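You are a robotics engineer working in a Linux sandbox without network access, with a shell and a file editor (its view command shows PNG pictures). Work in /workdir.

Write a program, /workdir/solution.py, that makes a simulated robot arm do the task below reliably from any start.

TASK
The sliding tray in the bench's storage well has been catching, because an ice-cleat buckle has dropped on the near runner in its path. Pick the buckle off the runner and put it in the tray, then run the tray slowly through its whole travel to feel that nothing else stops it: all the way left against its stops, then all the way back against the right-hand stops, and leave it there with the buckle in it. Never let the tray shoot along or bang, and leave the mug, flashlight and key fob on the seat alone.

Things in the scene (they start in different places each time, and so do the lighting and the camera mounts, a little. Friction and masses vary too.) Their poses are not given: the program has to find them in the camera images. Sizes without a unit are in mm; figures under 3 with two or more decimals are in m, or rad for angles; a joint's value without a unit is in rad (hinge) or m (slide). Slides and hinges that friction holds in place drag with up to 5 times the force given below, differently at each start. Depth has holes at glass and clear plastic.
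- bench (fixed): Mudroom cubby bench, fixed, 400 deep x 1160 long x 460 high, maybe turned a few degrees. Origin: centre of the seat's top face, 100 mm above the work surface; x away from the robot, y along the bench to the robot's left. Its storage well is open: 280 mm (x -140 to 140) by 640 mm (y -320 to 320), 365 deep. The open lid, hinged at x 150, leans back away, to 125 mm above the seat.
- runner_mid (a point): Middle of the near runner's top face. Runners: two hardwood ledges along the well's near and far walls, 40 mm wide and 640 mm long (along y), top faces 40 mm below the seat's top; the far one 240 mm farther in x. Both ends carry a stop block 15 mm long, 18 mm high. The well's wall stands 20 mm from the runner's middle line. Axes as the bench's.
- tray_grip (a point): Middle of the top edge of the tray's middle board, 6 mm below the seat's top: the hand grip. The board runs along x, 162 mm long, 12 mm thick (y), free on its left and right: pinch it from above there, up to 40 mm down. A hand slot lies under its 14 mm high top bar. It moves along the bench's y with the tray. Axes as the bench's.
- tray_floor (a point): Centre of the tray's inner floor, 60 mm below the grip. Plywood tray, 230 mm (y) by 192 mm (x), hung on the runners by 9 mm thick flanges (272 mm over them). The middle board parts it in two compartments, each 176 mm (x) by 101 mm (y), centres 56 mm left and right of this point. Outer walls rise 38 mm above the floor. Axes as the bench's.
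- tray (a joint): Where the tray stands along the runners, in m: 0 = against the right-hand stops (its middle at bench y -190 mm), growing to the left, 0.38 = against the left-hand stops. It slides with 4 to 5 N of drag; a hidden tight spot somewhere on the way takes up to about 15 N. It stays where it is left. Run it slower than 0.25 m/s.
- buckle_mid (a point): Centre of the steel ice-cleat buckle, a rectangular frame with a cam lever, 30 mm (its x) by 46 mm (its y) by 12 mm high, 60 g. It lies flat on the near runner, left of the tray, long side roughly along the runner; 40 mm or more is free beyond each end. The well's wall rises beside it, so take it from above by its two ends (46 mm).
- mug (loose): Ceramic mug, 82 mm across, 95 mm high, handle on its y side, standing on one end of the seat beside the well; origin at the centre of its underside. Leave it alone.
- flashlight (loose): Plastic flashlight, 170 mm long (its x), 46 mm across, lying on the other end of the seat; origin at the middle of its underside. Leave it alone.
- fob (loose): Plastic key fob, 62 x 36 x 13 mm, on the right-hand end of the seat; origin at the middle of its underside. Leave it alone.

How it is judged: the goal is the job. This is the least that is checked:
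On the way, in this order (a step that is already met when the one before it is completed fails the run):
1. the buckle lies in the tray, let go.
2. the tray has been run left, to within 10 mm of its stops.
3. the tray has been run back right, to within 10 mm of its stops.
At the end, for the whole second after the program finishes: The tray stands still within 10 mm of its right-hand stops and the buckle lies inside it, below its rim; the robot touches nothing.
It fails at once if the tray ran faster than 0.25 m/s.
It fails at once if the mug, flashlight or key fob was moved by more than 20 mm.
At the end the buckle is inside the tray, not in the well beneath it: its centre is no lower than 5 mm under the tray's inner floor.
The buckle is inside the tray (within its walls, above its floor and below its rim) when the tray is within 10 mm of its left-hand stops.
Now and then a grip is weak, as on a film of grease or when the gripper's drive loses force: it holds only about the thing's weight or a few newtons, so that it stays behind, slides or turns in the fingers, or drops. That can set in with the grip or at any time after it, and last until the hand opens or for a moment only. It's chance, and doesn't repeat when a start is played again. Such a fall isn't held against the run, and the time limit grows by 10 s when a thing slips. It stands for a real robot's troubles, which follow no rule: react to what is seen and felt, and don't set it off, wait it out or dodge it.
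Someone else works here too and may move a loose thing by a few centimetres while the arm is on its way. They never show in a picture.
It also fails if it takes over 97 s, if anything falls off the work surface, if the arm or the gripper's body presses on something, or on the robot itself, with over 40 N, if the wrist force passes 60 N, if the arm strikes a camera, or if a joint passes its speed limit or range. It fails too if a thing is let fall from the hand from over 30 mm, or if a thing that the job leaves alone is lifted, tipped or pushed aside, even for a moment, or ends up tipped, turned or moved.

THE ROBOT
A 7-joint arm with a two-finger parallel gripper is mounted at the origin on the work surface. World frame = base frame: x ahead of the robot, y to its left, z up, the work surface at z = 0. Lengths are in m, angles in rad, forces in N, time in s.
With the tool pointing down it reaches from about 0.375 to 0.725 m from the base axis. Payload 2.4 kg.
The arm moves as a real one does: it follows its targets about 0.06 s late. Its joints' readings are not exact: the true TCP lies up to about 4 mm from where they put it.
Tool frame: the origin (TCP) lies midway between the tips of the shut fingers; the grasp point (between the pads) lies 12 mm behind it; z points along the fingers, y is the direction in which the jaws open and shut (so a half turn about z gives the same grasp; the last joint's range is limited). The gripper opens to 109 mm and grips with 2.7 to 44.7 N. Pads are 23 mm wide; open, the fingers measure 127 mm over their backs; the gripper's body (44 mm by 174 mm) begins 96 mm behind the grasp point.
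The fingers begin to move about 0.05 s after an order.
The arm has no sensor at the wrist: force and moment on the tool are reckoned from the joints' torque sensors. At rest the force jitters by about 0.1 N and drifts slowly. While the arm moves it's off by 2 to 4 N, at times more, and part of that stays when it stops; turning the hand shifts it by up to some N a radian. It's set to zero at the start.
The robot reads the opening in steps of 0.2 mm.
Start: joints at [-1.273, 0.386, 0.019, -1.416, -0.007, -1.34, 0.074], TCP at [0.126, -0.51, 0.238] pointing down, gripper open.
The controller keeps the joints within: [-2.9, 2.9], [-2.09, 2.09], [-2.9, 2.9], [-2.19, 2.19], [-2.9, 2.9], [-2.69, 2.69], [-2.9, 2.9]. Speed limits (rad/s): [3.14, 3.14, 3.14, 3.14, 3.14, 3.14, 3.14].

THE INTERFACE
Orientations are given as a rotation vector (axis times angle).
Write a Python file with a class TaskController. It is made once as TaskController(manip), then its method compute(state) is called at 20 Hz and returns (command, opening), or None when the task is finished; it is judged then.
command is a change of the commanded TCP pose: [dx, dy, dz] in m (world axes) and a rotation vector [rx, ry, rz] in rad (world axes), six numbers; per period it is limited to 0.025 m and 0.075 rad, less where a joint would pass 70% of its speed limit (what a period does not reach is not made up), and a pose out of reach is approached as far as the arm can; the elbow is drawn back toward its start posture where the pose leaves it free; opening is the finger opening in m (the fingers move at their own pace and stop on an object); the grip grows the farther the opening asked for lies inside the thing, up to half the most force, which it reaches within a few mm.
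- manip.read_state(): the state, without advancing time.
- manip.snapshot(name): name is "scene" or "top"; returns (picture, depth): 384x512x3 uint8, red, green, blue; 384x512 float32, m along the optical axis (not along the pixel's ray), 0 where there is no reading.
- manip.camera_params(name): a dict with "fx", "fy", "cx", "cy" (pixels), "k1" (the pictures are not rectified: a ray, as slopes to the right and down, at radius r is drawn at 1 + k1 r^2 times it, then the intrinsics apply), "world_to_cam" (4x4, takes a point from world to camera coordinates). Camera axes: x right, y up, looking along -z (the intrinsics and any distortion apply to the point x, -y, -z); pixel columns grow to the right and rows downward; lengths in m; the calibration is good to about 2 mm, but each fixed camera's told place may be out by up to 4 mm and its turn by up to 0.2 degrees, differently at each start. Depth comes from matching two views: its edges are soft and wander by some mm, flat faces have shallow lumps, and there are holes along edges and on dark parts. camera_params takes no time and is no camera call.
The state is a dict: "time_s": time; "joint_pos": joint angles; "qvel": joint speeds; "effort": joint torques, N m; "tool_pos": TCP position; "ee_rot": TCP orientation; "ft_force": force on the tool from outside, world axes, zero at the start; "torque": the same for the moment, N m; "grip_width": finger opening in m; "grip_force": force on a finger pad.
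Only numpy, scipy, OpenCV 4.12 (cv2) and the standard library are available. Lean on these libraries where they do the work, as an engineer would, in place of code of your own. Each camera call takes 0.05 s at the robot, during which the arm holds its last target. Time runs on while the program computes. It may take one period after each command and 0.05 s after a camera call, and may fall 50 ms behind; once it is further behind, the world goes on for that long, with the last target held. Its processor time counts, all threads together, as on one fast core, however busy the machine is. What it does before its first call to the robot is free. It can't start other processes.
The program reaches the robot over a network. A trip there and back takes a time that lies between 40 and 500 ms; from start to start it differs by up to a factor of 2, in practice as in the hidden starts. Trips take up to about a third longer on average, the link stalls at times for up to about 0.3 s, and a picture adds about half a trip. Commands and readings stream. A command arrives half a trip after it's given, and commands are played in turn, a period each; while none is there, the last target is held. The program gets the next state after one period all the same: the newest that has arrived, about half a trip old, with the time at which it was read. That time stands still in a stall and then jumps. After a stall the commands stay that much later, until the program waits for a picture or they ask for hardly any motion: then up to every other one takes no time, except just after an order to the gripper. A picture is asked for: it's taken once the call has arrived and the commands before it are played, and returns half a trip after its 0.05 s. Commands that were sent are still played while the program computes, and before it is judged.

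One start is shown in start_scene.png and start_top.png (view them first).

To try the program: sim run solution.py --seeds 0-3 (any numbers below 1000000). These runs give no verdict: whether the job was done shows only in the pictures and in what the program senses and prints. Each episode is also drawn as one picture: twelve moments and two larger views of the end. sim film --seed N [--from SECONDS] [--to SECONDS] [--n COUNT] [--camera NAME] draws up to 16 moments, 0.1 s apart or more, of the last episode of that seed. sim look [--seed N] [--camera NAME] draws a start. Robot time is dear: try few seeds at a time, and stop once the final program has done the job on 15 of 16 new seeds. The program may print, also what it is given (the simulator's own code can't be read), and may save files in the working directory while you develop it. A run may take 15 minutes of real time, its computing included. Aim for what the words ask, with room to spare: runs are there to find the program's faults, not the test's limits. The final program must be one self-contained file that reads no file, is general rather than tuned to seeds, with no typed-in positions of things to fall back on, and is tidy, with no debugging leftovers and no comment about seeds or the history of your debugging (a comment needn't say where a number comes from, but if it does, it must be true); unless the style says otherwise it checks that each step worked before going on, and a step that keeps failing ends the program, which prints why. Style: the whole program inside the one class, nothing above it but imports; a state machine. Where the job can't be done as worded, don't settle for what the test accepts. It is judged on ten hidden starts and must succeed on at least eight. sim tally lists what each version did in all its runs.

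View /workdir/start_scene.png

View /workdir/start_top.png

```bash
cd /workdir; ls -la; sim --help; sim run --help; sim look --help; sim film --help; nproc; python3 -c "import numpy, scipy, cv2; print(numpy.__version__, scipy.__version__, cv2.__version__)"; python3 -c "import matplotlib; print('mpl')"
```

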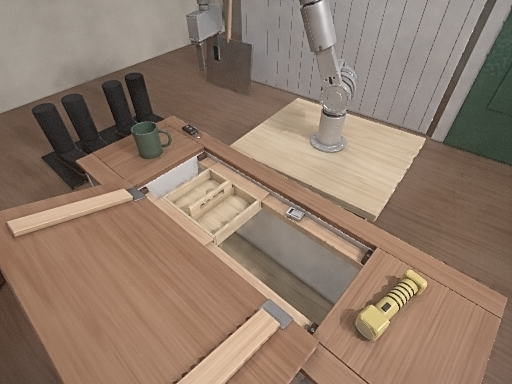

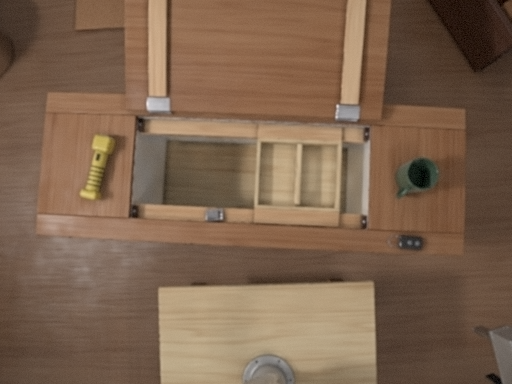

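```text
total 540
drwxr-xr-x  3 agent agent   4096 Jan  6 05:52 .
drwxr-xr-x 23 root  root    4096 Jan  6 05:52 ..
drwxr-xr-x  2 agent agent   4096 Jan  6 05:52 pics
-rw-r--r--  1 agent agent 283524 Jan  1  1970 start_scene.png
-rw-r--r--  1 agent agent 250953 Jan  1  1970 start_top.png
usage: sim [-h] {run,look,film,tally} ...

positional arguments:
  {run,look,film,tally}

options:
  -h, --help            show this help message and exit
usage: sim run [-h] [--seeds SEEDS] [--film] program

positional arguments:
  program

options:
  -h, --help     show this help message and exit
  --seeds SEEDS
  --film
usage: sim look [-h] [--seed SEED] [--camera CAMERA]

options:
  -h, --help       show this help message and exit
  --seed SEED
  --camera CAMERA
usage: sim film [-h] [--seed SEED] [--from START] [--to STOP] [--n N]
                [--camera CAMERA]

options:
  -h, --help       show this help message and exit
  --seed SEED
  --from START
  --to STOP
  --n N
  --camera CAMERA
4
2.3.5 1.16.1 4.12.0
Traceback (most recent call last):
  File "<string>", line 1, in <module>
    import matplotlib; print('mpl')
    ^^^^^^^^^^^^^^^^^
ModuleNotFoundError: No module named 'matplotlib'
```

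```bash
cd /workdir; mkdir -p data; cat > cap.py <<'E'
import numpy as np, pickle, time, os
class TaskController:
    def __init__(s, manip):
        s.m=manip
    def compute(s,state):
        d={'state':state}
        for n in ('top','scene'):
            d[n+'_p']=s.m.camera_params(n)
            d[n]=[]
            for i in range(3):
                d[n].append(s.m.snapshot(n))
                print(n,s.m.read_state()['time_s'])
        k=len(os.listdir('data'))
        pickle.dump(d,open('data/c%d.pkl'%k,'wb'))
        print(k,state,d['top_p'],d['scene_p'])
        return None
E
time sim run cap.py --seeds 0-5; ls data pics; sim tally
```

```text
seed 0: ran (2.96 s)
  peaks (forces smoothed over 0.04 s; joint_speed as a share of its limit): {'wrist_N': 0.06, 'joint_speed': 0.0}
  printed:
    top 0.2
    top 0.475
    top 0.75
    scene 1.0333
    scene 1.3083
    scene 1.5833
    0 {'time_s': 0.0, 'joint_pos': array([-1.27490927,  0.38825062,  0.02188992, -1.41925156, -0.0047265 ,
           -1.33971704,  0.07536662]), 'qvel': array([-0.00183962, -0.00103675, -0.00152951,  0.00030616,  0.001079  ,
            0.00278946,  0.000859  ]), 'effort': array([-9.28976307e-02, -1.93470587e+01, -1.07398716e+00,  8.46648760e+00,
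           -3.68877955e-01, -1.50964426e-02,  8.84978382e-03]), 'tool_pos': array([ 0.12703954, -0.50822683,  0.23593387]), 'ee_rot': array([-2.46840144,  1.93339334,  0.00400066]), 'ft_force': array([0., 0., 0.]), 'torque': array([-0.00362188, -0.00234277, -0.00544788]), 'grip_force': 0.0, 'grip_width': 0.10880100000000001} {'fx': 436.46306020702013, 'fy': 436.46306020702013, 'cx': 261.20351118114934, 'cy': 194.78361534881614, 'k1': -0.10000017890290466, 'world_to_cam': array([[-0.00592798, -0.99997994,  0.00222957, -0.00978072],
           [ 0.99632791, -0.00571586,  0.08542849, -0.5273256 ],
           [-0.08541403,  0.0027278 ,  0.99634181, -1.19793586],
           [ 0.        ,  0.        ,  0.        ,  1.        ]])} {'fx': 295.6445587526281, 'fy': 295.6445587526281, 'cx': 250.32224653591018, 'cy': 192.38533811440354, 'k1': 0.0013699519369205842, 'world_to_cam': array([[-0.67244822,  0.74011526,  0.00654226,  0.33908197],
           [-0.52541146, -0.48356265,  0.70007854,  0.20262899],
           [ 0.5213024 ,  0.46732918,  0.71403588, -1.20919588],
           [ 0.        ,  0.        ,  0.        ,  1.        ]])}
seed 1: ran (3.87 s)
  peaks (forces smoothed over 0.04 s; joint_speed as a share of its limit): {'wrist_N': 0.06, 'joint_speed': 0.0}
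  printed:
    top 0.3
    top 0.7333
    top 1.1583
    scene 1.5917
    scene 2.0167
    scene 2.4417
    3 {'time_s': 0.0, 'joint_pos': array([-1.27490616,  0.38825348,  0.02188558, -1.41925467, -0.00472562,
           -1.33970879,  0.07536046]), 'qvel': array([-0.00154575, -0.00029044,  0.00230452,  0.00204464,  0.00133126,
            0.00126408,  0.00143473]), 'effort': array([-9.16070761e-02, -1.93374557e+01, -1.06937067e+00,  8.47791884e+00,
           -3.60323767e-01, -1.14082363e-02,  8.69942742e-03]), 'tool_pos': array([ 0.12703977, -0.50822803,  0.23593142]), 'ee_rot': array([-2.46840777,  1.93338825,  0.00399833]), 'ft_force': array([0., 0., 0.]), 'torque': array([ 0.00537603, -0.0123001 ,  0.00363911]), 'grip_force': 0.0, 'grip_width': 0.10880100000000001} {'fx': 436.46306020702013, 'fy': 436.46306020702013, 'cx': 261.20351118114934, 'cy': 194.78361534881614, 'k1': -0.10000017890290466, 'world_to_cam': array([[-2.05223372e-02, -9.99789380e-01, -1.73009648e-04,
             8.54474938e-03],
           [ 9.95369142e-01, -2.04478580e-02,  9.39263296e-02,
            -5.23732625e-01],
           [-9.39100845e-02,  1.75537934e-03,  9.95579135e-01,
            -1.21811511e+00],
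           [ 0.00000000e+00,  0.00000000e+00,  0.00000000e+00,
             1.00000000e+00]])} {'fx': 295.6445587526281, 'fy': 295.6445587526281, 'cx': 250.32224653591018, 'cy': 192.38533811440354, 'k1': 0.0013699519369205842, 'world_to_cam': array([[-0.64020292,  0.76818943,  0.00502232,  0.31779729],
           [-0.53934155, -0.45411923,  0.70914485,  0.21240882],
           [ 0.54703831,  0.45128786,  0.70504493, -1.18667443],
           [ 0.        ,  0.        ,  0.        ,  1.        ]])}
seed 2: ran (3.18 s)
  peaks (forces smoothed over 0.04 s; joint_speed as a share of its limit): {'wrist_N': 0.06, 'joint_speed': 0.0}
  printed:
    top 0.2333
    top 0.5417
    top 0.8583
    scene 1.175
    scene 1.4917
    scene 1.8
    2 {'time_s': 0.0, 'joint_pos': array([-1.27490196,  0.38825359,  0.02188758, -1.41925186, -0.00472901,
           -1.33970629,  0.07536253]), 'qvel': array([ 0.00142267,  0.00051136,  0.00133909, -0.00115889,  0.00108318,
            0.0002387 ,  0.00081354]), 'effort': array([-9.30708716e-02, -1.93462701e+01, -1.08372304e+00,  8.46638285e+00,
           -3.66247123e-01, -1.44447040e-02, -1.53732703e-03]), 'tool_pos': array([ 0.12704245, -0.50822969,  0.23593237]), 'ee_rot': array([-2.46841631,  1.93338551,  0.00399378]), 'ft_force': array([0., 0., 0.]), 'torque': array([ 0.00135393,  0.00706356, -0.00384708]), 'grip_force': 0.0, 'grip_width': 0.10880100000000001} {'fx': 436.46306020702013, 'fy': 436.46306020702013, 'cx': 261.20351118114934, 'cy': 194.78361534881614, 'k1': -0.10000017890290466, 'world_to_cam': array([[ 0.01247447, -0.99956903,  0.02657332, -0.02145836],
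           [ 0.99597352,  0.01478026,  0.08842114, -0.52717403],
           [-0.08877579,  0.02536332,  0.99572866, -1.22461553],
           [ 0.        ,  0.        ,  0.        ,  1.        ]])} {'fx': 295.6445587526281, 'fy': 295.6445587526281, 'cx': 250.32224653591018, 'cy': 192.38533811440354, 'k1': 0.0013699519369205842, 'world_to_cam': array([[-0.66772535,  0.74417883, -0.01845892,  0.35909768],
           [-0.52860197, -0.45654471,  0.71564438,  0.20573721],
           [ 0.52414008,  0.48761132,  0.69822087, -1.2127564 ],
           [ 0.        ,  0.        ,  0.        ,  1.        ]])}
seed 3: ran (3.14 s)
  peaks (forces smoothed over 0.04 s; joint_speed as a share of its limit): {'wrist_N': 0.06, 'joint_speed': 0.0}
  printed:
    top 0.225
    top 0.525
    top 0.8333
    scene 1.1417
    scene 1.45
    scene 1.7583
    1 {'time_s': 0.0, 'joint_pos': array([-1.27490498,  0.38825302,  0.02188447, -1.41925221, -0.00472143,
           -1.33971044,  0.07536352]), 'qvel': array([ 0.0003737 ,  0.00090797, -0.00026179, -0.000691  ,  0.00010958,
           -0.00148404,  0.00055147]), 'effort': array([-8.33213723e-02, -1.93421694e+01, -1.07870945e+00,  8.45761293e+00,
           -3.66496783e-01, -8.87090965e-03,  1.07036046e-02]), 'tool_pos': array([ 0.12704128, -0.50822794,  0.2359324 ]), 'ee_rot': array([-2.46840217,  1.93339163,  0.00399352]), 'ft_force': array([0., 0., 0.]), 'torque': array([-0.00357798, -0.00497404, -0.00760617]), 'grip_force': 0.0, 'grip_width': 0.10880100000000001} {'fx': 436.46306020702013, 'fy': 436.46306020702013, 'cx': 261.20351118114934, 'cy': 194.78361534881614, 'k1': -0.10000017890290466, 'world_to_cam': array([[ 0.02332265, -0.99967964, -0.00983165,  0.00367286],
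           [ 0.99791532,  0.02268729,  0.06041771, -0.50651689],
           [-0.0601753 , -0.01122026,  0.99812476, -1.2373602 ],
           [ 0.        ,  0.        ,  0.        ,  1.        ]])} {'fx': 295.6445587526281, 'fy': 295.6445587526281, 'cx': 250.32224653591018, 'cy': 192.38533811440354, 'k1': 0.0013699519369205842, 'world_to_cam': array([[-0.66019071,  0.75107579, -0.00577716,  0.35228669],
           [-0.5339873 , -0.46393444,  0.70683972,  0.21043544],
           [ 0.52820998,  0.46973395,  0.70735015, -1.20863182],
           [ 0.        ,  0.        ,  0.        ,  1.        ]])}
seed 4: ran (3.39 s)
  peaks (forces smoothed over 0.04 s; joint_speed as a share of its limit): {'wrist_N': 0.06, 'joint_speed': 0.0}
  printed:
    top 0.25
    top 0.6
    top 0.9417
    scene 1.2917
    scene 1.6417
    scene 1.9917
    5 {'time_s': 0.0, 'joint_pos': array([-1.27490542,  0.38825361,  0.0218867 , -1.41924971, -0.00472497,
           -1.33971065,  0.07535675]), 'qvel': array([-0.00041106, -0.00109688, -0.00078779,  0.0007801 ,  0.00088031,
           -0.00066386,  0.00054626]), 'effort': array([-8.96246855e-02, -1.93540419e+01, -1.08221868e+00,  8.46814392e+00,
           -3.70865285e-01, -1.80261309e-03, -3.86364094e-03]), 'tool_pos': array([ 0.12704133, -0.5082292 ,  0.235933  ]), 'ee_rot': array([-2.46841351,  1.9333822 ,  0.00399352]), 'ft_force': array([0., 0., 0.]), 'torque': array([ 0.01412783, -0.0101472 ,  0.01517167]), 'grip_force': 0.0, 'grip_width': 0.10880100000000001} {'fx': 436.46306020702013, 'fy': 436.46306020702013, 'cx': 261.20351118114934, 'cy': 194.78361534881614, 'k1': -0.10000017890290466, 'world_to_cam': array([[ 0.01462095, -0.99975393, -0.01668273,  0.00303948],
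           [ 0.99492878,  0.01288582,  0.09975304, -0.53307128],
           [-0.09951353, -0.01805661,  0.99487236, -1.21688153],
           [ 0.        ,  0.        ,  0.        ,  1.        ]])} {'fx': 295.6445587526281, 'fy': 295.6445587526281, 'cx': 250.32224653591018, 'cy': 192.38533811440354, 'k1': 0.0013699519369205842, 'world_to_cam': array([[-0.6411023 ,  0.76742899, -0.00637112,  0.30572955],
           [-0.53205066, -0.4384562 ,  0.72434678,  0.19666989],
           [ 0.55309126,  0.46777014,  0.68940638, -1.22872653],
           [ 0.        ,  0.        ,  0.        ,  1.        ]])}
seed 5: ran (3.29 s)
  peaks (forces smoothed over 0.04 s; joint_speed as a share of its limit): {'wrist_N': 0.06, 'joint_speed': 0.0}
  printed:
    top 0.2417
    top 0.575
    top 0.9
    scene 1.2333
    scene 1.5667
    scene 1.9
    4 {'time_s': 0.0, 'joint_pos': array([-1.27490475,  0.38825031,  0.02188589, -1.41925696, -0.00472438,
           -1.33971456,  0.07535581]), 'qvel': array([-0.00081571, -0.00198583,  0.00074589,  0.00027483,  0.00099538,
           -0.00279585, -0.00061886]), 'effort': array([-8.56193183e-02, -1.93563743e+01, -1.07341742e+00,  8.45319275e+00,
           -3.72598160e-01, -1.68295815e-02,  1.27686033e-02]), 'tool_pos': array([ 0.12704011, -0.50822489,  0.23593224]), 'ee_rot': array([-2.46841068,  1.93337841,  0.00400359]), 'ft_force': array([0., 0., 0.]), 'torque': array([-0.00119396,  0.00319586,  0.005123  ]), 'grip_force': 0.0, 'grip_width': 0.10880100000000001} {'fx': 436.46306020702013, 'fy': 436.46306020702013, 'cx': 261.20351118114934, 'cy': 194.78361534881614, 'k1': -0.10000017890290466, 'world_to_cam': array([[-0.01478326, -0.99974254,  0.01721361, -0.00350799],
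           [ 0.99674131, -0.0133692 ,  0.07954887, -0.51589284],
           [-0.07929825,  0.0183335 ,  0.99668233, -1.21489876],
           [ 0.        ,  0.        ,  0.        ,  1.        ]])} {'fx': 295.6445587526281, 'fy': 295.6445587526281, 'cx': 250.32224653591018, 'cy': 192.38533811440354, 'k1': 0.0013699519369205842, 'world_to_cam': array([[-0.68843817,  0.7251154 ,  0.01614107,  0.36804079],
           [-0.50470366, -0.49492049,  0.70733862,  0.18619123],
           [ 0.52089067,  0.47881245,  0.70669055, -1.19598255],
           [ 0.        ,  0.        ,  0.        ,  1.        ]])}
6 run
data:
c0.pkl
c1.pkl
c2.pkl
c3.pkl
c4.pkl
c5.pkl

pics:
version 1, cap.py: 6 runs, on seeds 0-5; peak wrist force 0 N, highest fall 0 mm, largest shift of a thing to be left alone 0 mm
The program as it stands hasn't run.

real	0m13.754s
user	0m0.021s
sys	0m0.013s
```

```bash
cd /workdir; cat > an.py <<'E'
import numpy as np, pickle, cv2
def load(k): return pickle.load(open('data/c%d.pkl'%k,'rb'))
def cloud(p,depth):
    v,u=np.mgrid[:384,:512]
    a=(u-p['cx'])/p['fx']; b=(v-p['cy'])/p['fy']
    x,y=a.copy(),b.copy()
    for _ in range(8):
        s=1+p['k1']*(x*x+y*y); x=a/s; y=b/s
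    P=np.stack([x*depth,-y*depth,-depth],-1)
    T=np.linalg.inv(p['world_to_cam'])
    W=P@T[:3,:3].T+T[:3,3]
    W[depth<=0]=np.nan
    return W
def proj(p,W):
    T=p['world_to_cam']; C=W@T[:3,:3].T+T[:3,3]
    x=C[...,0]/-C[...,2]; y=C[...,1]/C[...,2]
    s=1+p['k1']*(x*x+y*y)
    return (p['cx']+p['fx']*x*s).astype(np.float32),(p['cy']+p['fy']*y*s).astype(np.float32)
def col(z,lo,hi):
    c=cv2.applyColorMap(np.clip(np.nan_to_num((z-lo)/(hi-lo))*255,0,255).astype(np.uint8),cv2.COLORMAP_TURBO); c[np.isnan(z)]=0; return c
if __name__=='__main__':
  for n in ('top','scene'):
    rows=[]
    for k in (0,1,2):
        d=load(k); im,de=d[n][0]; W=cloud(d[n+'_p'],de)
        print(np.linalg.inv(d[n+'_p']['world_to_cam'])[:3,3])
        sl=(slice(90,270),slice(90,410)) if n=='top' else (slice(130,340),slice(110,400))
        rows.append(np.hstack([im[...,::-1][sl],col(W[...,2],0.02,0.12)[sl]]))
    cv2.imwrite('v_%s.png'%n,cv2.resize(np.vstack(rows),None,fx=2.6,fy=2.6,interpolation=cv2.INTER_NEAREST))
E
python3 an.py
```

View /workdir/v_top.png

View /workdir/v_scene.png

```text
[ 0.4230107  -0.00952691  1.23862402]
[0.43091678 0.00127968 1.26567856]
[0.41660285 0.01740296 1.26656832]
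[0.96483537 0.4121166  0.71933468]
[0.98335765 0.40076964 0.70821698]
[0.98418595 0.41804909 0.70616571]
```

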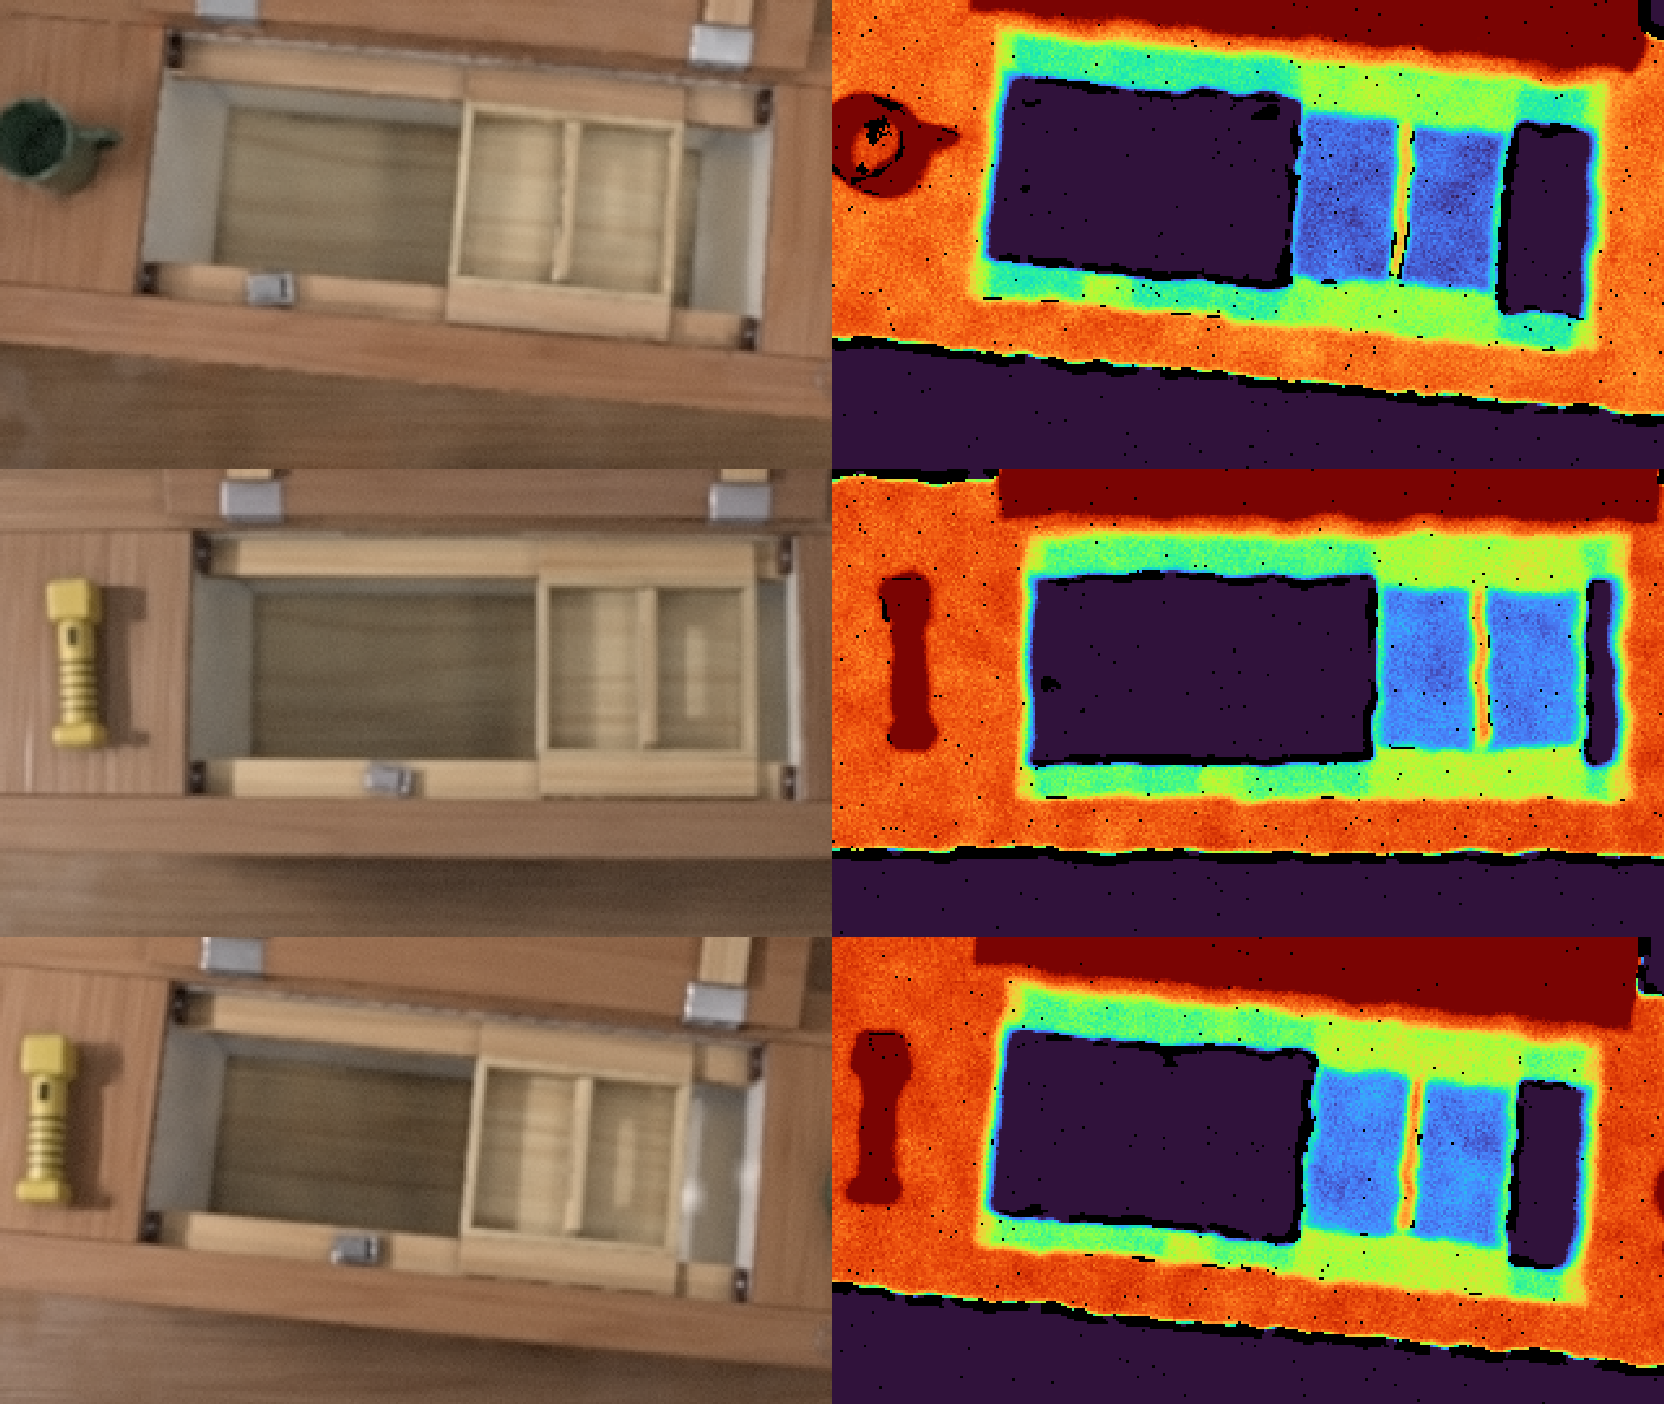

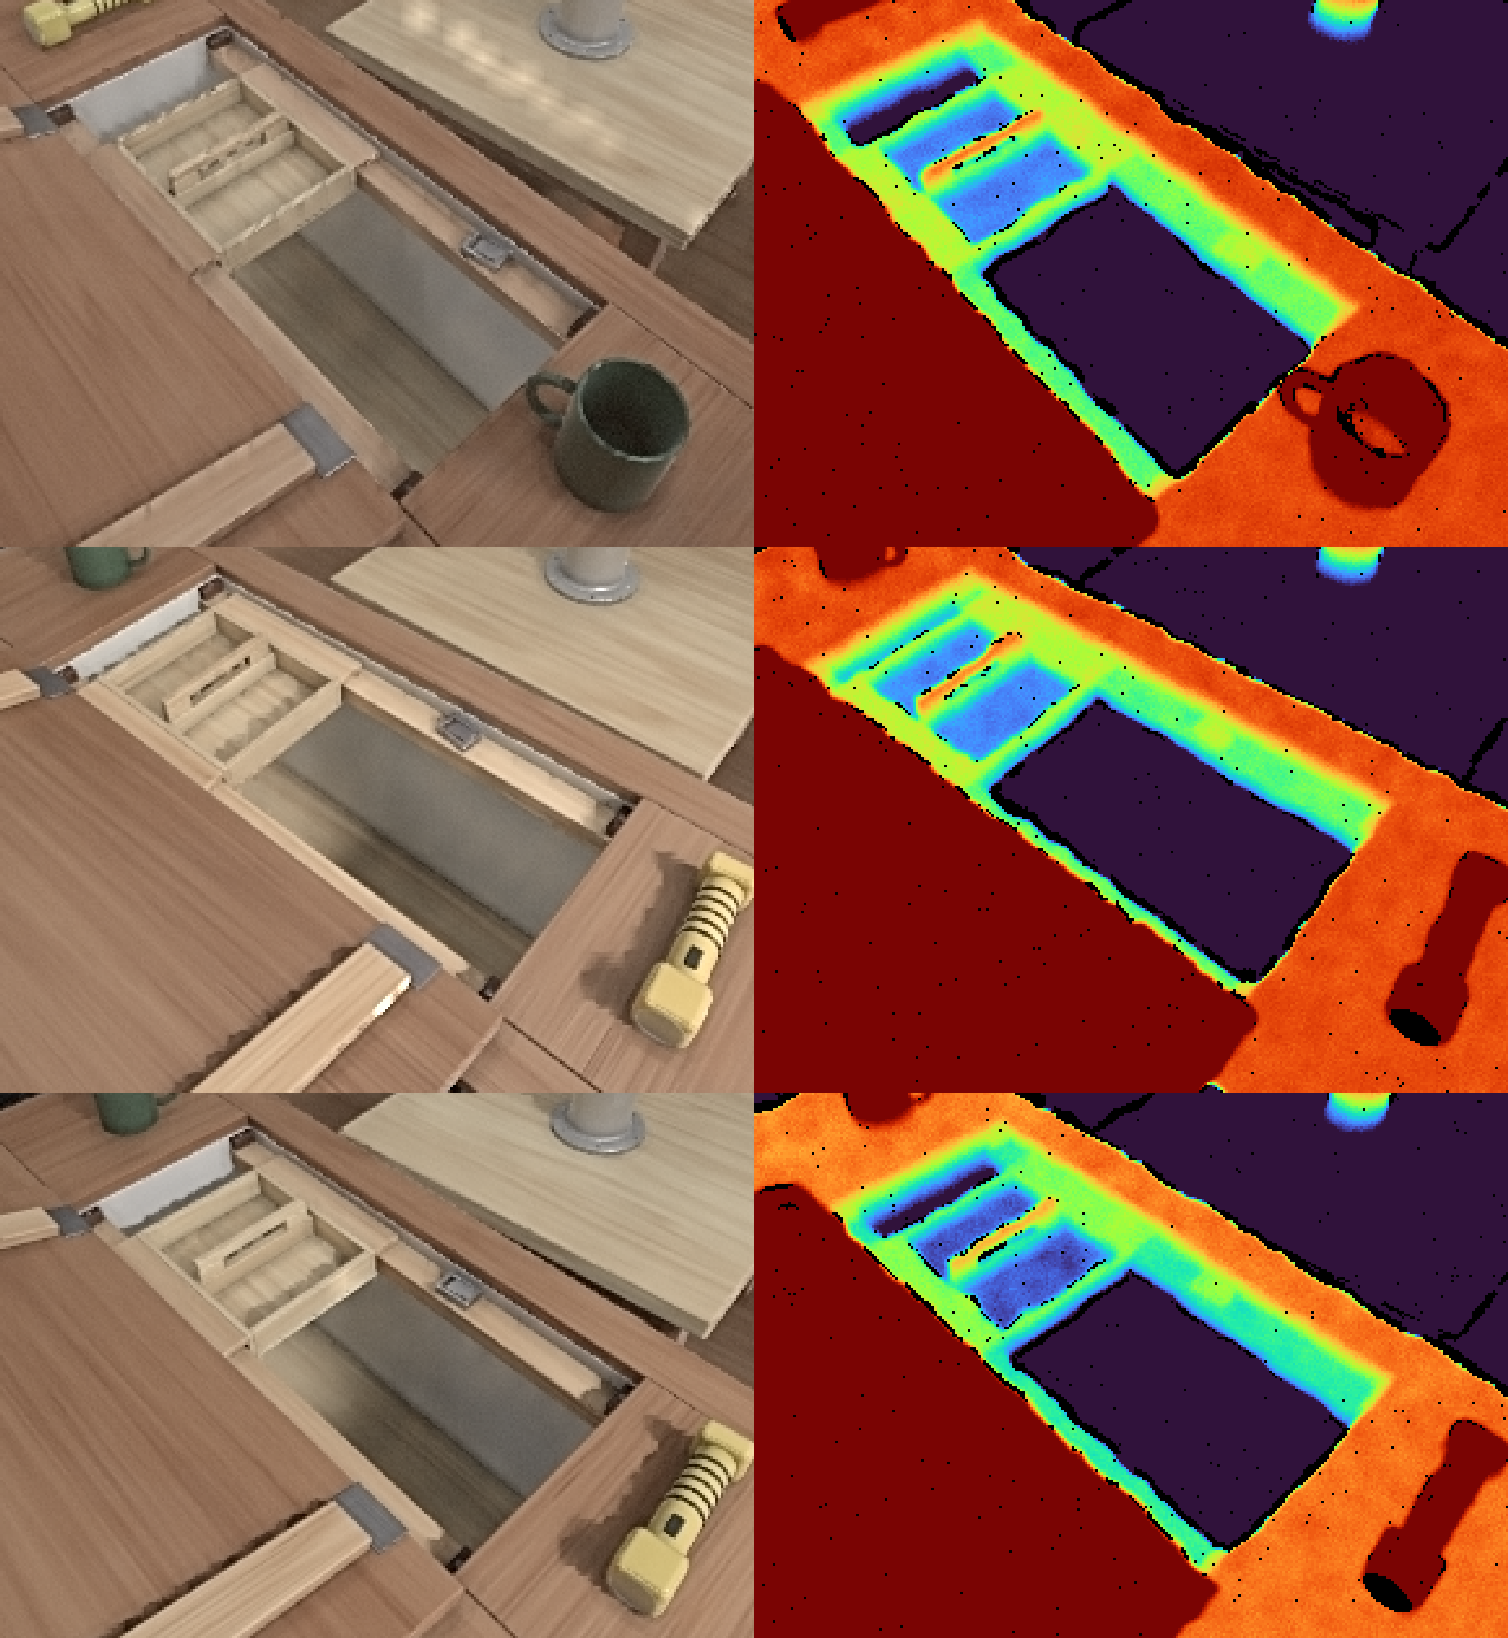

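```bash
cd /workdir; cat > an2.py <<'E'
from an import *
from scipy import ndimage as ndi
def plane_view(p,img,org,yaw,xs,ys,z,interp=cv2.INTER_LINEAR):
    X,Y=np.meshgrid(xs,ys,indexing='ij'); c,s=np.cos(yaw),np.sin(yaw)
    W=np.stack([org[0]+c*X-s*Y,org[1]+s*X+c*Y,np.full_like(X,z)],-1)
    u,v=proj(p,W); return cv2.remap(img,u,v,interp)
def coarse(p,Z):
    xs=np.arange(0.2,0.9,0.004); ys=np.arange(-.7,.7,.004)
    H=plane_view(p,Z,(0,0),0,xs,ys,0.1,cv2.INTER_NEAREST)
    low=cv2.morphologyEx((H<0.085).astype(np.uint8),cv2.MORPH_CLOSE,np.ones((5,5),np.uint8))
    cs,_=cv2.findContours(low,cv2.RETR_EXTERNAL,cv2.CHAIN_APPROX_NONE)
    out=[]
    for c in cs:
        (cy,cx),(w,h),a=cv2.minAreaRect(c)
        if w<h: w,h,a=h,w,a-90
        out.append((abs(w*.004-.64)+abs(h*.004-.28),xs[0]+cx*.004,ys[0]+cy*.004,-np.radians((a+90)%180-90)))
    return min(out)
if __name__=='__main__':
  rows=[]
  for k in range(6):
    d=load(k); r=[]
    Z=cloud(d['top_p'],d['top'][0][1])[...,2].astype(np.float32)
    e,x,y,a=coarse(d['top_p'],Z); print(k,e,x,y,np.degrees(a))
    for n in ('top','scene'):
        p=d[n+'_p']
        Ws=[cloud(p,s[1]) for s in d[n]]
        W=Ws[0]
        m=(abs(W[...,2]-.1)<.009)&(abs(W[...,0]-x)<.2)&(abs(W[...,1]-y)<.58)
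        A=np.c_[np.ones(m.sum()),W[m][:,0]-x,W[m][:,1]-y]; co=np.linalg.lstsq(A,W[m][:,2]-.1,rcond=None)[0]
        m0=(abs(W[...,2])<.012)&(abs(W[...,0])<.22)&(abs(W[...,1])<.28)
        print('  ',n,'seat dz,slopes',np.round(co*1000,1),'res',np.std(A@co-W[m][:,2]+.1)*1000,'table',np.median(W[m0][:,2])*1000,'frame diff',np.nanstd((Ws[0]-Ws[1])[m][:,2])*1000, np.std(d[n][0][0].astype(float)-d[n][1][0]))
        xs=np.arange(-.07,-.17,-.001); ys=np.arange(.34,-.34,-.001)
        v=plane_view(p,d[n][0][0],(x,y),a,xs,ys,0.068,cv2.INTER_CUBIC)[...,::-1]
        r.append(v)
    rows.append(np.hstack(r))
  cv2.imwrite('v.png',cv2.resize(np.vstack(rows),None,fx=1.4,fy=1.4))
E
python3 an2.py; sim look --seed 0 --camera foo
```

View /workdir/v.png

```text
0 0.004588592529296831 0.6079406127929687 -0.028594055175781175 -5.710593700408936
   top seat dz,slopes [-2.2  1.2  1.3] res 2.954763132876381 table -2.689860224808105 frame diff 3.4656439419299807 3.1395731813782777
   scene seat dz,slopes [ 2.5 -1.2  3.4] res 2.219441692341255 table 4.978001084613215 frame diff 2.283307366411902 2.7944046094567168
1 0.006431365966796776 0.5836513977050781 -0.03196411132812493 1.2453689575195312
   top seat dz,slopes [ 1.3  1.  -2.2] res 3.035477875338459 table 1.847879184629253 frame diff 3.771333151457551 3.132461134834685
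   scene seat dz,slopes [2.1 2.6 0.5] res 2.1588103977832636 table 2.6493853420688773 frame diff 2.0521290698913277 2.748312729988954
2 0.0038631286621093053 0.5928289489746095 -0.02658874511718745 -5.31454610824585
   top seat dz,slopes [ 2.5  1.4 -0.2] res 3.091037237219992 table 1.9784123874184711 frame diff 3.6978026079506328 3.1990685302178723
   scene seat dz,slopes [-3.5  0.3  2.2] res 1.8925677785090798 table -2.940515764683238 frame diff 1.9210281780534166 2.892915527229496
3 0.006361755371093791 0.5936065673828126 0.058327880859375014 5.194427490234375
   top seat dz,slopes [-0.7 -0.8  1.9] res 3.0728597047988653 table -0.14225720935168162 frame diff 3.6178142951973693 2.942271347816573
   scene seat dz,slopes [-1.5  0.5  0.9] res 1.9532352678119533 table -1.2365716391033454 frame diff 2.048918601968106 2.894405380740374
4 0.0059702148437499325 0.60876416015625 0.03934155273437501 -2.779166698455811
   top seat dz,slopes [ 4.7 -0.2  0.4] res 3.1512843073586896 table 7.092446942030373 frame diff 3.5328863811359397 2.928078537558896
   scene seat dz,slopes [ 2.6  0.9 -1.4] res 2.2685085085158687 table 3.931483176673023 frame diff 2.1596924659446604 2.8190608626127824
5 0.00935046386718752 0.6144031982421876 0.0045449218750001075 -5.069420337677002
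   top seat dz,slopes [-3.3  1.3  0.8] res 2.9889761790491307 table -3.792021018937719 frame diff 3.6995309447425755 3.1529090554490735
   scene seat dz,slopes [ 4.5 -0.9  0.5] res 2.454248424067962 table 7.245854444201449 frame diff 2.088184858681632 2.758880642458461
refused: cameras: scene, top
```

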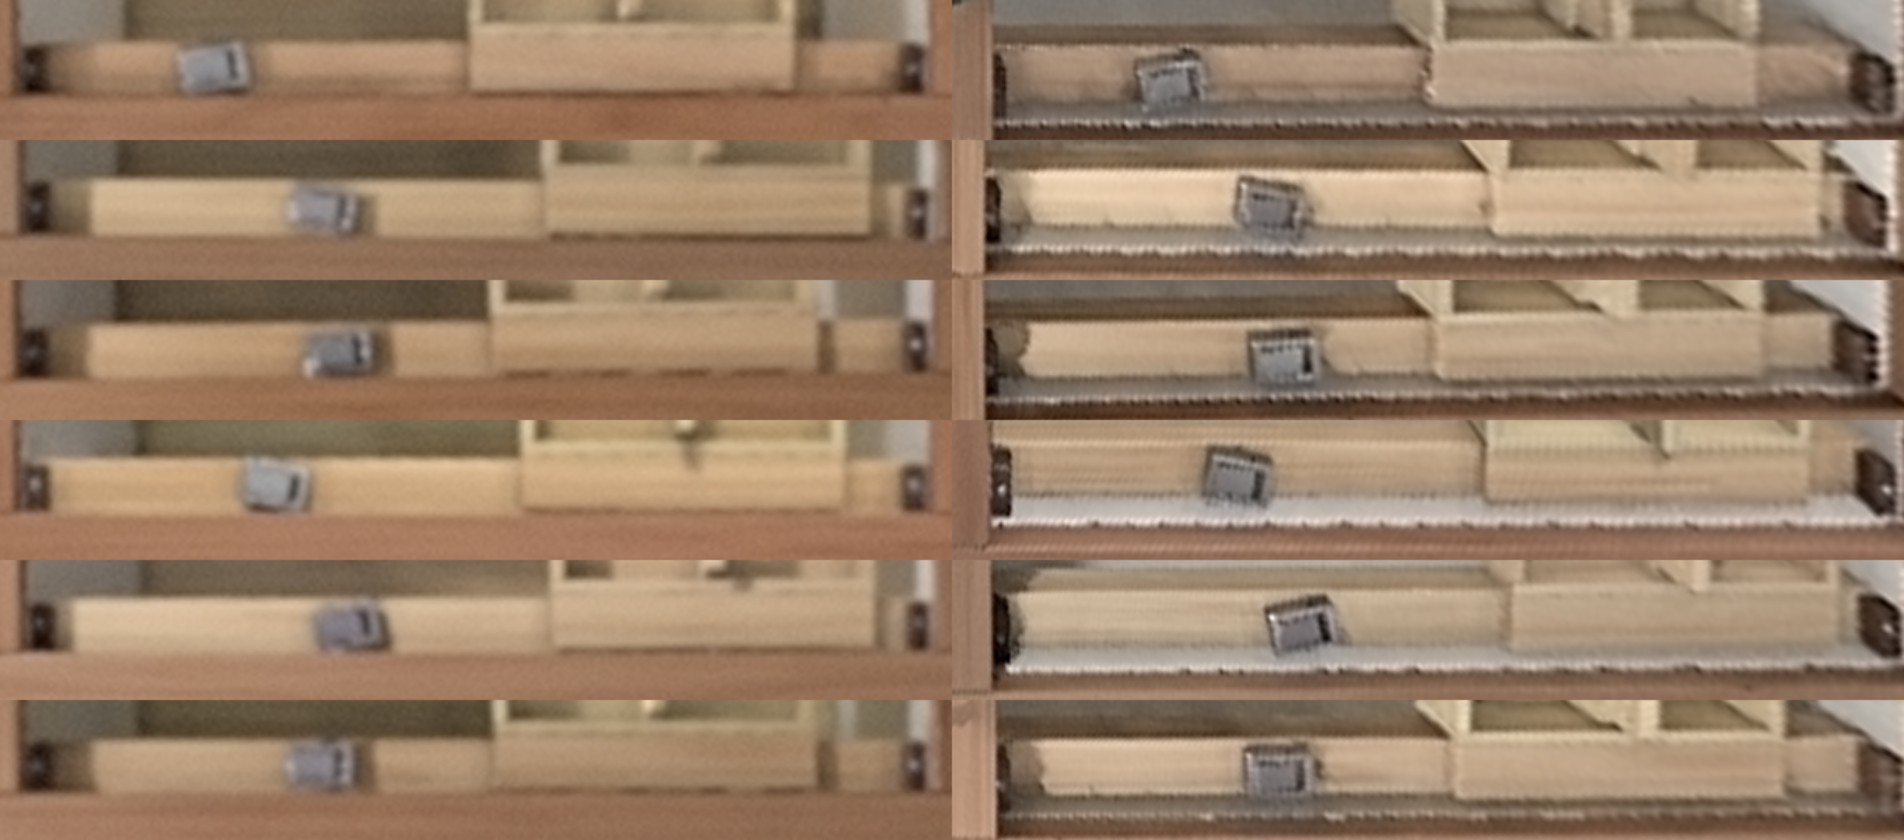

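```bash
cd /workdir; cat > an3.py <<'E'
from an2 import *
from scipy.optimize import least_squares
import time
def toB(W,q):
    c,s=np.cos(q[3]),np.sin(q[3]); D=W-q[:3]
    return np.stack([c*D[...,0]+s*D[...,1],-s*D[...,0]+c*D[...,1],D[...,2]],-1)
if __name__=='__main__':
  rows=[]
  for k in (0,3):
    d=load(k); r=[]
    Z=cloud(d['top_p'],d['top'][0][1])[...,2].astype(np.float32)
    e,x,y,a=coarse(d['top_p'],Z)
    im=np.full((560,1500,3),255,np.uint8)
    for n,cl in (('top',(255,0,0)),('scene',(0,0,255))):
        B=toB(cloud(d[n+'_p'],d[n][0][1]),np.array([x,y,.1,a])).reshape(-1,3)*1000
        B=B[np.isfinite(B[:,0])]
        for m,ax,off in (((B[:,1]>0)&(B[:,1]<280),0,220),((abs(B[:,0])<70),1,1050)):
            P=B[m]; u=(P[:,ax]+off).astype(int); v=(150-P[:,2]).astype(int); ok=(abs(P[:,ax])<(215 if ax==0 else 440))&(v>=0)&(v<560)
            im[v[ok],u[ok]]=cl
    for u in (80,360,730,1370): cv2.line(im,(u,150),(u,515),(0,180,0))
    rows.append(im)
  cv2.imwrite('v.png',np.vstack(rows))
E
python3 an3.py
```

View /workdir/v.png

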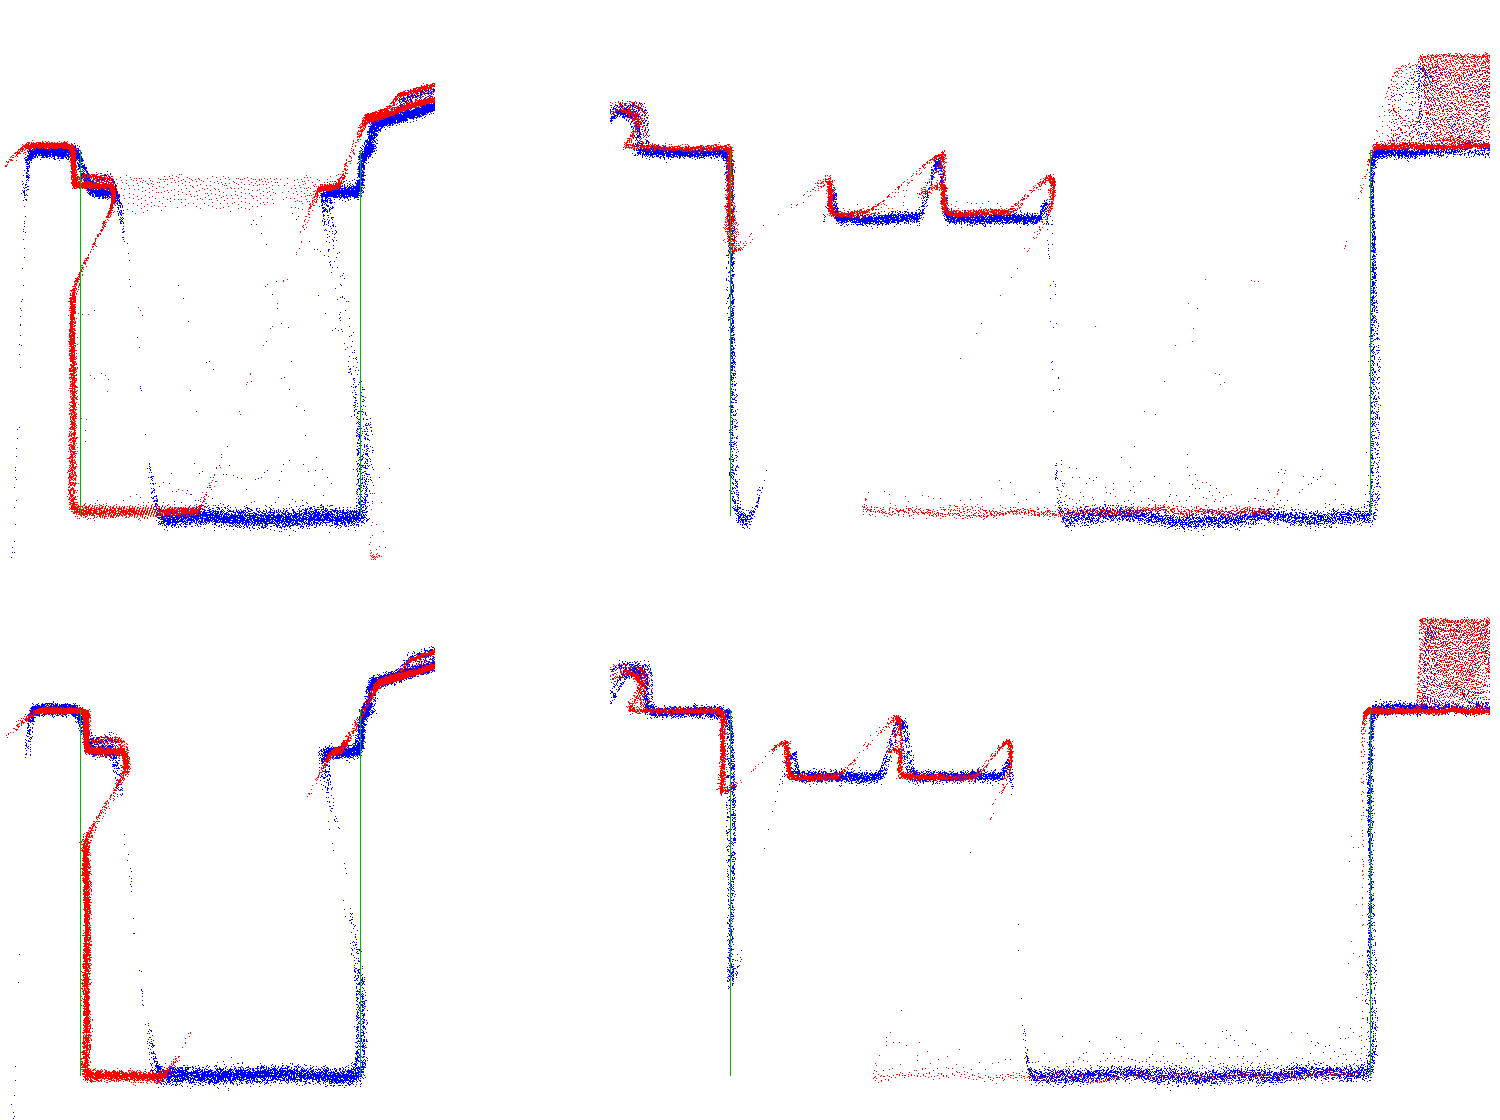

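```bash
cd /workdir; cat > an4.py <<'E'
from an3 import *
def box(P,lo,hi):
    lo=np.array(lo);hi=np.array(hi)
    d=np.abs(P-(lo+hi)/2)-(hi-lo)/2
    return np.sqrt((np.maximum(d,0)**2).sum(1))+np.minimum(d.max(1),0)
def bench_sdf(B):
    A=np.abs(B); A[:,2]=B[:,2]
    solid=np.maximum(box(A,(-.2,-.58,-.46),(.2,.58,0)),-box(A,(-.14,-.32,-.365),(.14,.32,1)))
    return np.minimum(solid,box(A,(.1,-.4,-.06),(.16,.4,-.04)))
def tray_sdf(B,ty):
    A=np.abs(B-(0,ty,0)); A[:,2]=B[:,2]
    s=np.maximum(box(A,(-.096,-.115,-.072),(.096,.115,-.028)),-box(A,(-.088,.006,-.066),(.088,.107,1)))
    return np.minimum(np.minimum(s,box(A,(-.081,-.006,-.066),(.081,.006,-.006))),box(A,(.09,-.115,-.04),(.136,.115,-.031)))
def fit(W,q0):
    W=W.reshape(-1,3); W=W[np.isfinite(W[:,0])]
    B=toB(W,q0)
    P=W[(B[:,0]>-.21)&(B[:,0]<.15)&(abs(B[:,1])<.36)&(B[:,2]<.012)&(B[:,2]>-.34)]
    P=P[::max(1,len(P)//5000)]
    B=toB(P,q0); T=B[(abs(B[:,0])<.075)&(abs(B[:,1])<.305)&(B[:,2]>-.08)]
    ys=np.arange(-.2,.2,.004); ty=ys[np.argmin([np.minimum(abs(tray_sdf(T,y)),.008).sum() for y in ys])]
    def res(v):
        B=toB(P,v[:4]); return np.minimum(bench_sdf(B),tray_sdf(B,v[4]))
    r=least_squares(res,np.r_[q0,ty],loss='cauchy',f_scale=.002,x_scale=.01,xtol=1e-5,max_nfev=30)
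    return r.x,np.mean(abs(r.fun)<.004),r.nfev
if __name__=='__main__':
  rows=[]
  for k in range(6):
    d=load(k); r=[]
    Z=cloud(d['top_p'],d['top'][0][1])[...,2].astype(np.float32)
    e,x,y,a=coarse(d['top_p'],Z)
    for n in ('top','scene'):
        p=d[n+'_p']
        for i in range(2):
            t=time.time(); v,f,ne=fit(cloud(p,d[n][i][1]),np.array([x,y,.1,a]))
            print(k,n,np.round(v[[0,1,2,4]]*1000,1),round(np.degrees(v[3]),2),round(f,2),ne,round(time.time()-t,2))
        xs=np.arange(.16,-.16,-.001); ys=np.arange(.34,-.34,-.001)
        im=plane_view(p,d[n][0][0],v[:2],v[3],xs,ys,v[2]-.031,cv2.INTER_CUBIC)[...,::-1].copy()
        f=lambda x,y:(int(round(340-y*1000)),int(round(160-x*1000)))
        for c in ((.136,v[4]+.115),(.136,v[4]-.115),(-.136,v[4]+.115),(-.136,v[4]-.115),(-.1,.25),(.1,.25),(-.1,.05),(.1,.05),(0,v[4]),(0,v[4]+.115),(0,v[4]-.115)): cv2.drawMarker(im,f(*c),(255,0,0),cv2.MARKER_CROSS,12)
        r.append(im)
    rows.append(np.hstack(r))
  cv2.imwrite('v.png',np.vstack(rows[:4]))
E
python3 an4.py
```

View /workdir/v.png

```text
0 top [ 610.3  -26.2   97.9 -114.6] -5.65 0.82 13 0.41
0 top [ 610.6  -25.1   98.1 -114.9] -5.67 0.8 12 0.37
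0 scene [ 601.3  -27.4  103.7 -113.1] -5.71 0.89 10 0.4
0 scene [ 601.3  -27.4  103.5 -113.2] -5.76 0.89 13 0.44
1 top [ 584.8  -32.7  102.3 -165.7] 0.94 0.8 17 0.46
1 top [ 585.5  -33.3  102.2 -165.5] 1.01 0.81 13 0.37
1 scene [ 587.6  -26.1  103.  -164.8] 1.08 0.87 10 0.33
1 scene [ 587.3  -26.   103.  -165. ] 1.03 0.88 10 0.33
2 top [ 594.5  -24.9  103.4 -128.5] -4.65 0.81 14 0.42
2 top [ 594.5  -24.3  103.3 -129.5] -4.56 0.8 14 0.42
2 scene [ 587.8  -19.8   96.8 -129. ] -4.76 0.88 11 0.36
2 scene [ 587.3  -19.8   96.8 -129.2] -4.89 0.88 11 0.4
3 top [ 596.7   59.9   99.9 -150. ] 5.43 0.81 22 0.65
3 top [ 596.4   59.6   99.8 -150.8] 5.39 0.81 20 0.46
3 scene [ 600.7   51.6   99.  -148.3] 5.2 0.91 9 0.33
3 scene [ 600.6   52.    99.  -148.7] 5.21 0.91 9 0.33
4 top [ 610.    36.6  106.6 -166.9] -2.56 0.8 13 0.37
4 top [ 609.7   36.6  106.6 -167.3] -2.73 0.8 11 0.33
4 scene [ 614.1   36.5  103.  -167.3] -2.18 0.9 9 0.31
4 scene [ 614.    36.5  103.1 -167.2] -2.21 0.9 9 0.3
5 top [ 617.1    3.8   97.  -128.1] -4.99 0.81 16 0.43
5 top [ 617.1    4.1   96.9 -129.4] -4.75 0.8 12 0.34
5 scene [ 615.2    3.9  105.7 -128.5] -4.68 0.89 9 0.24
5 scene [ 615.6    4.5  105.5 -129.2] -4.79 0.89 9 0.24
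```

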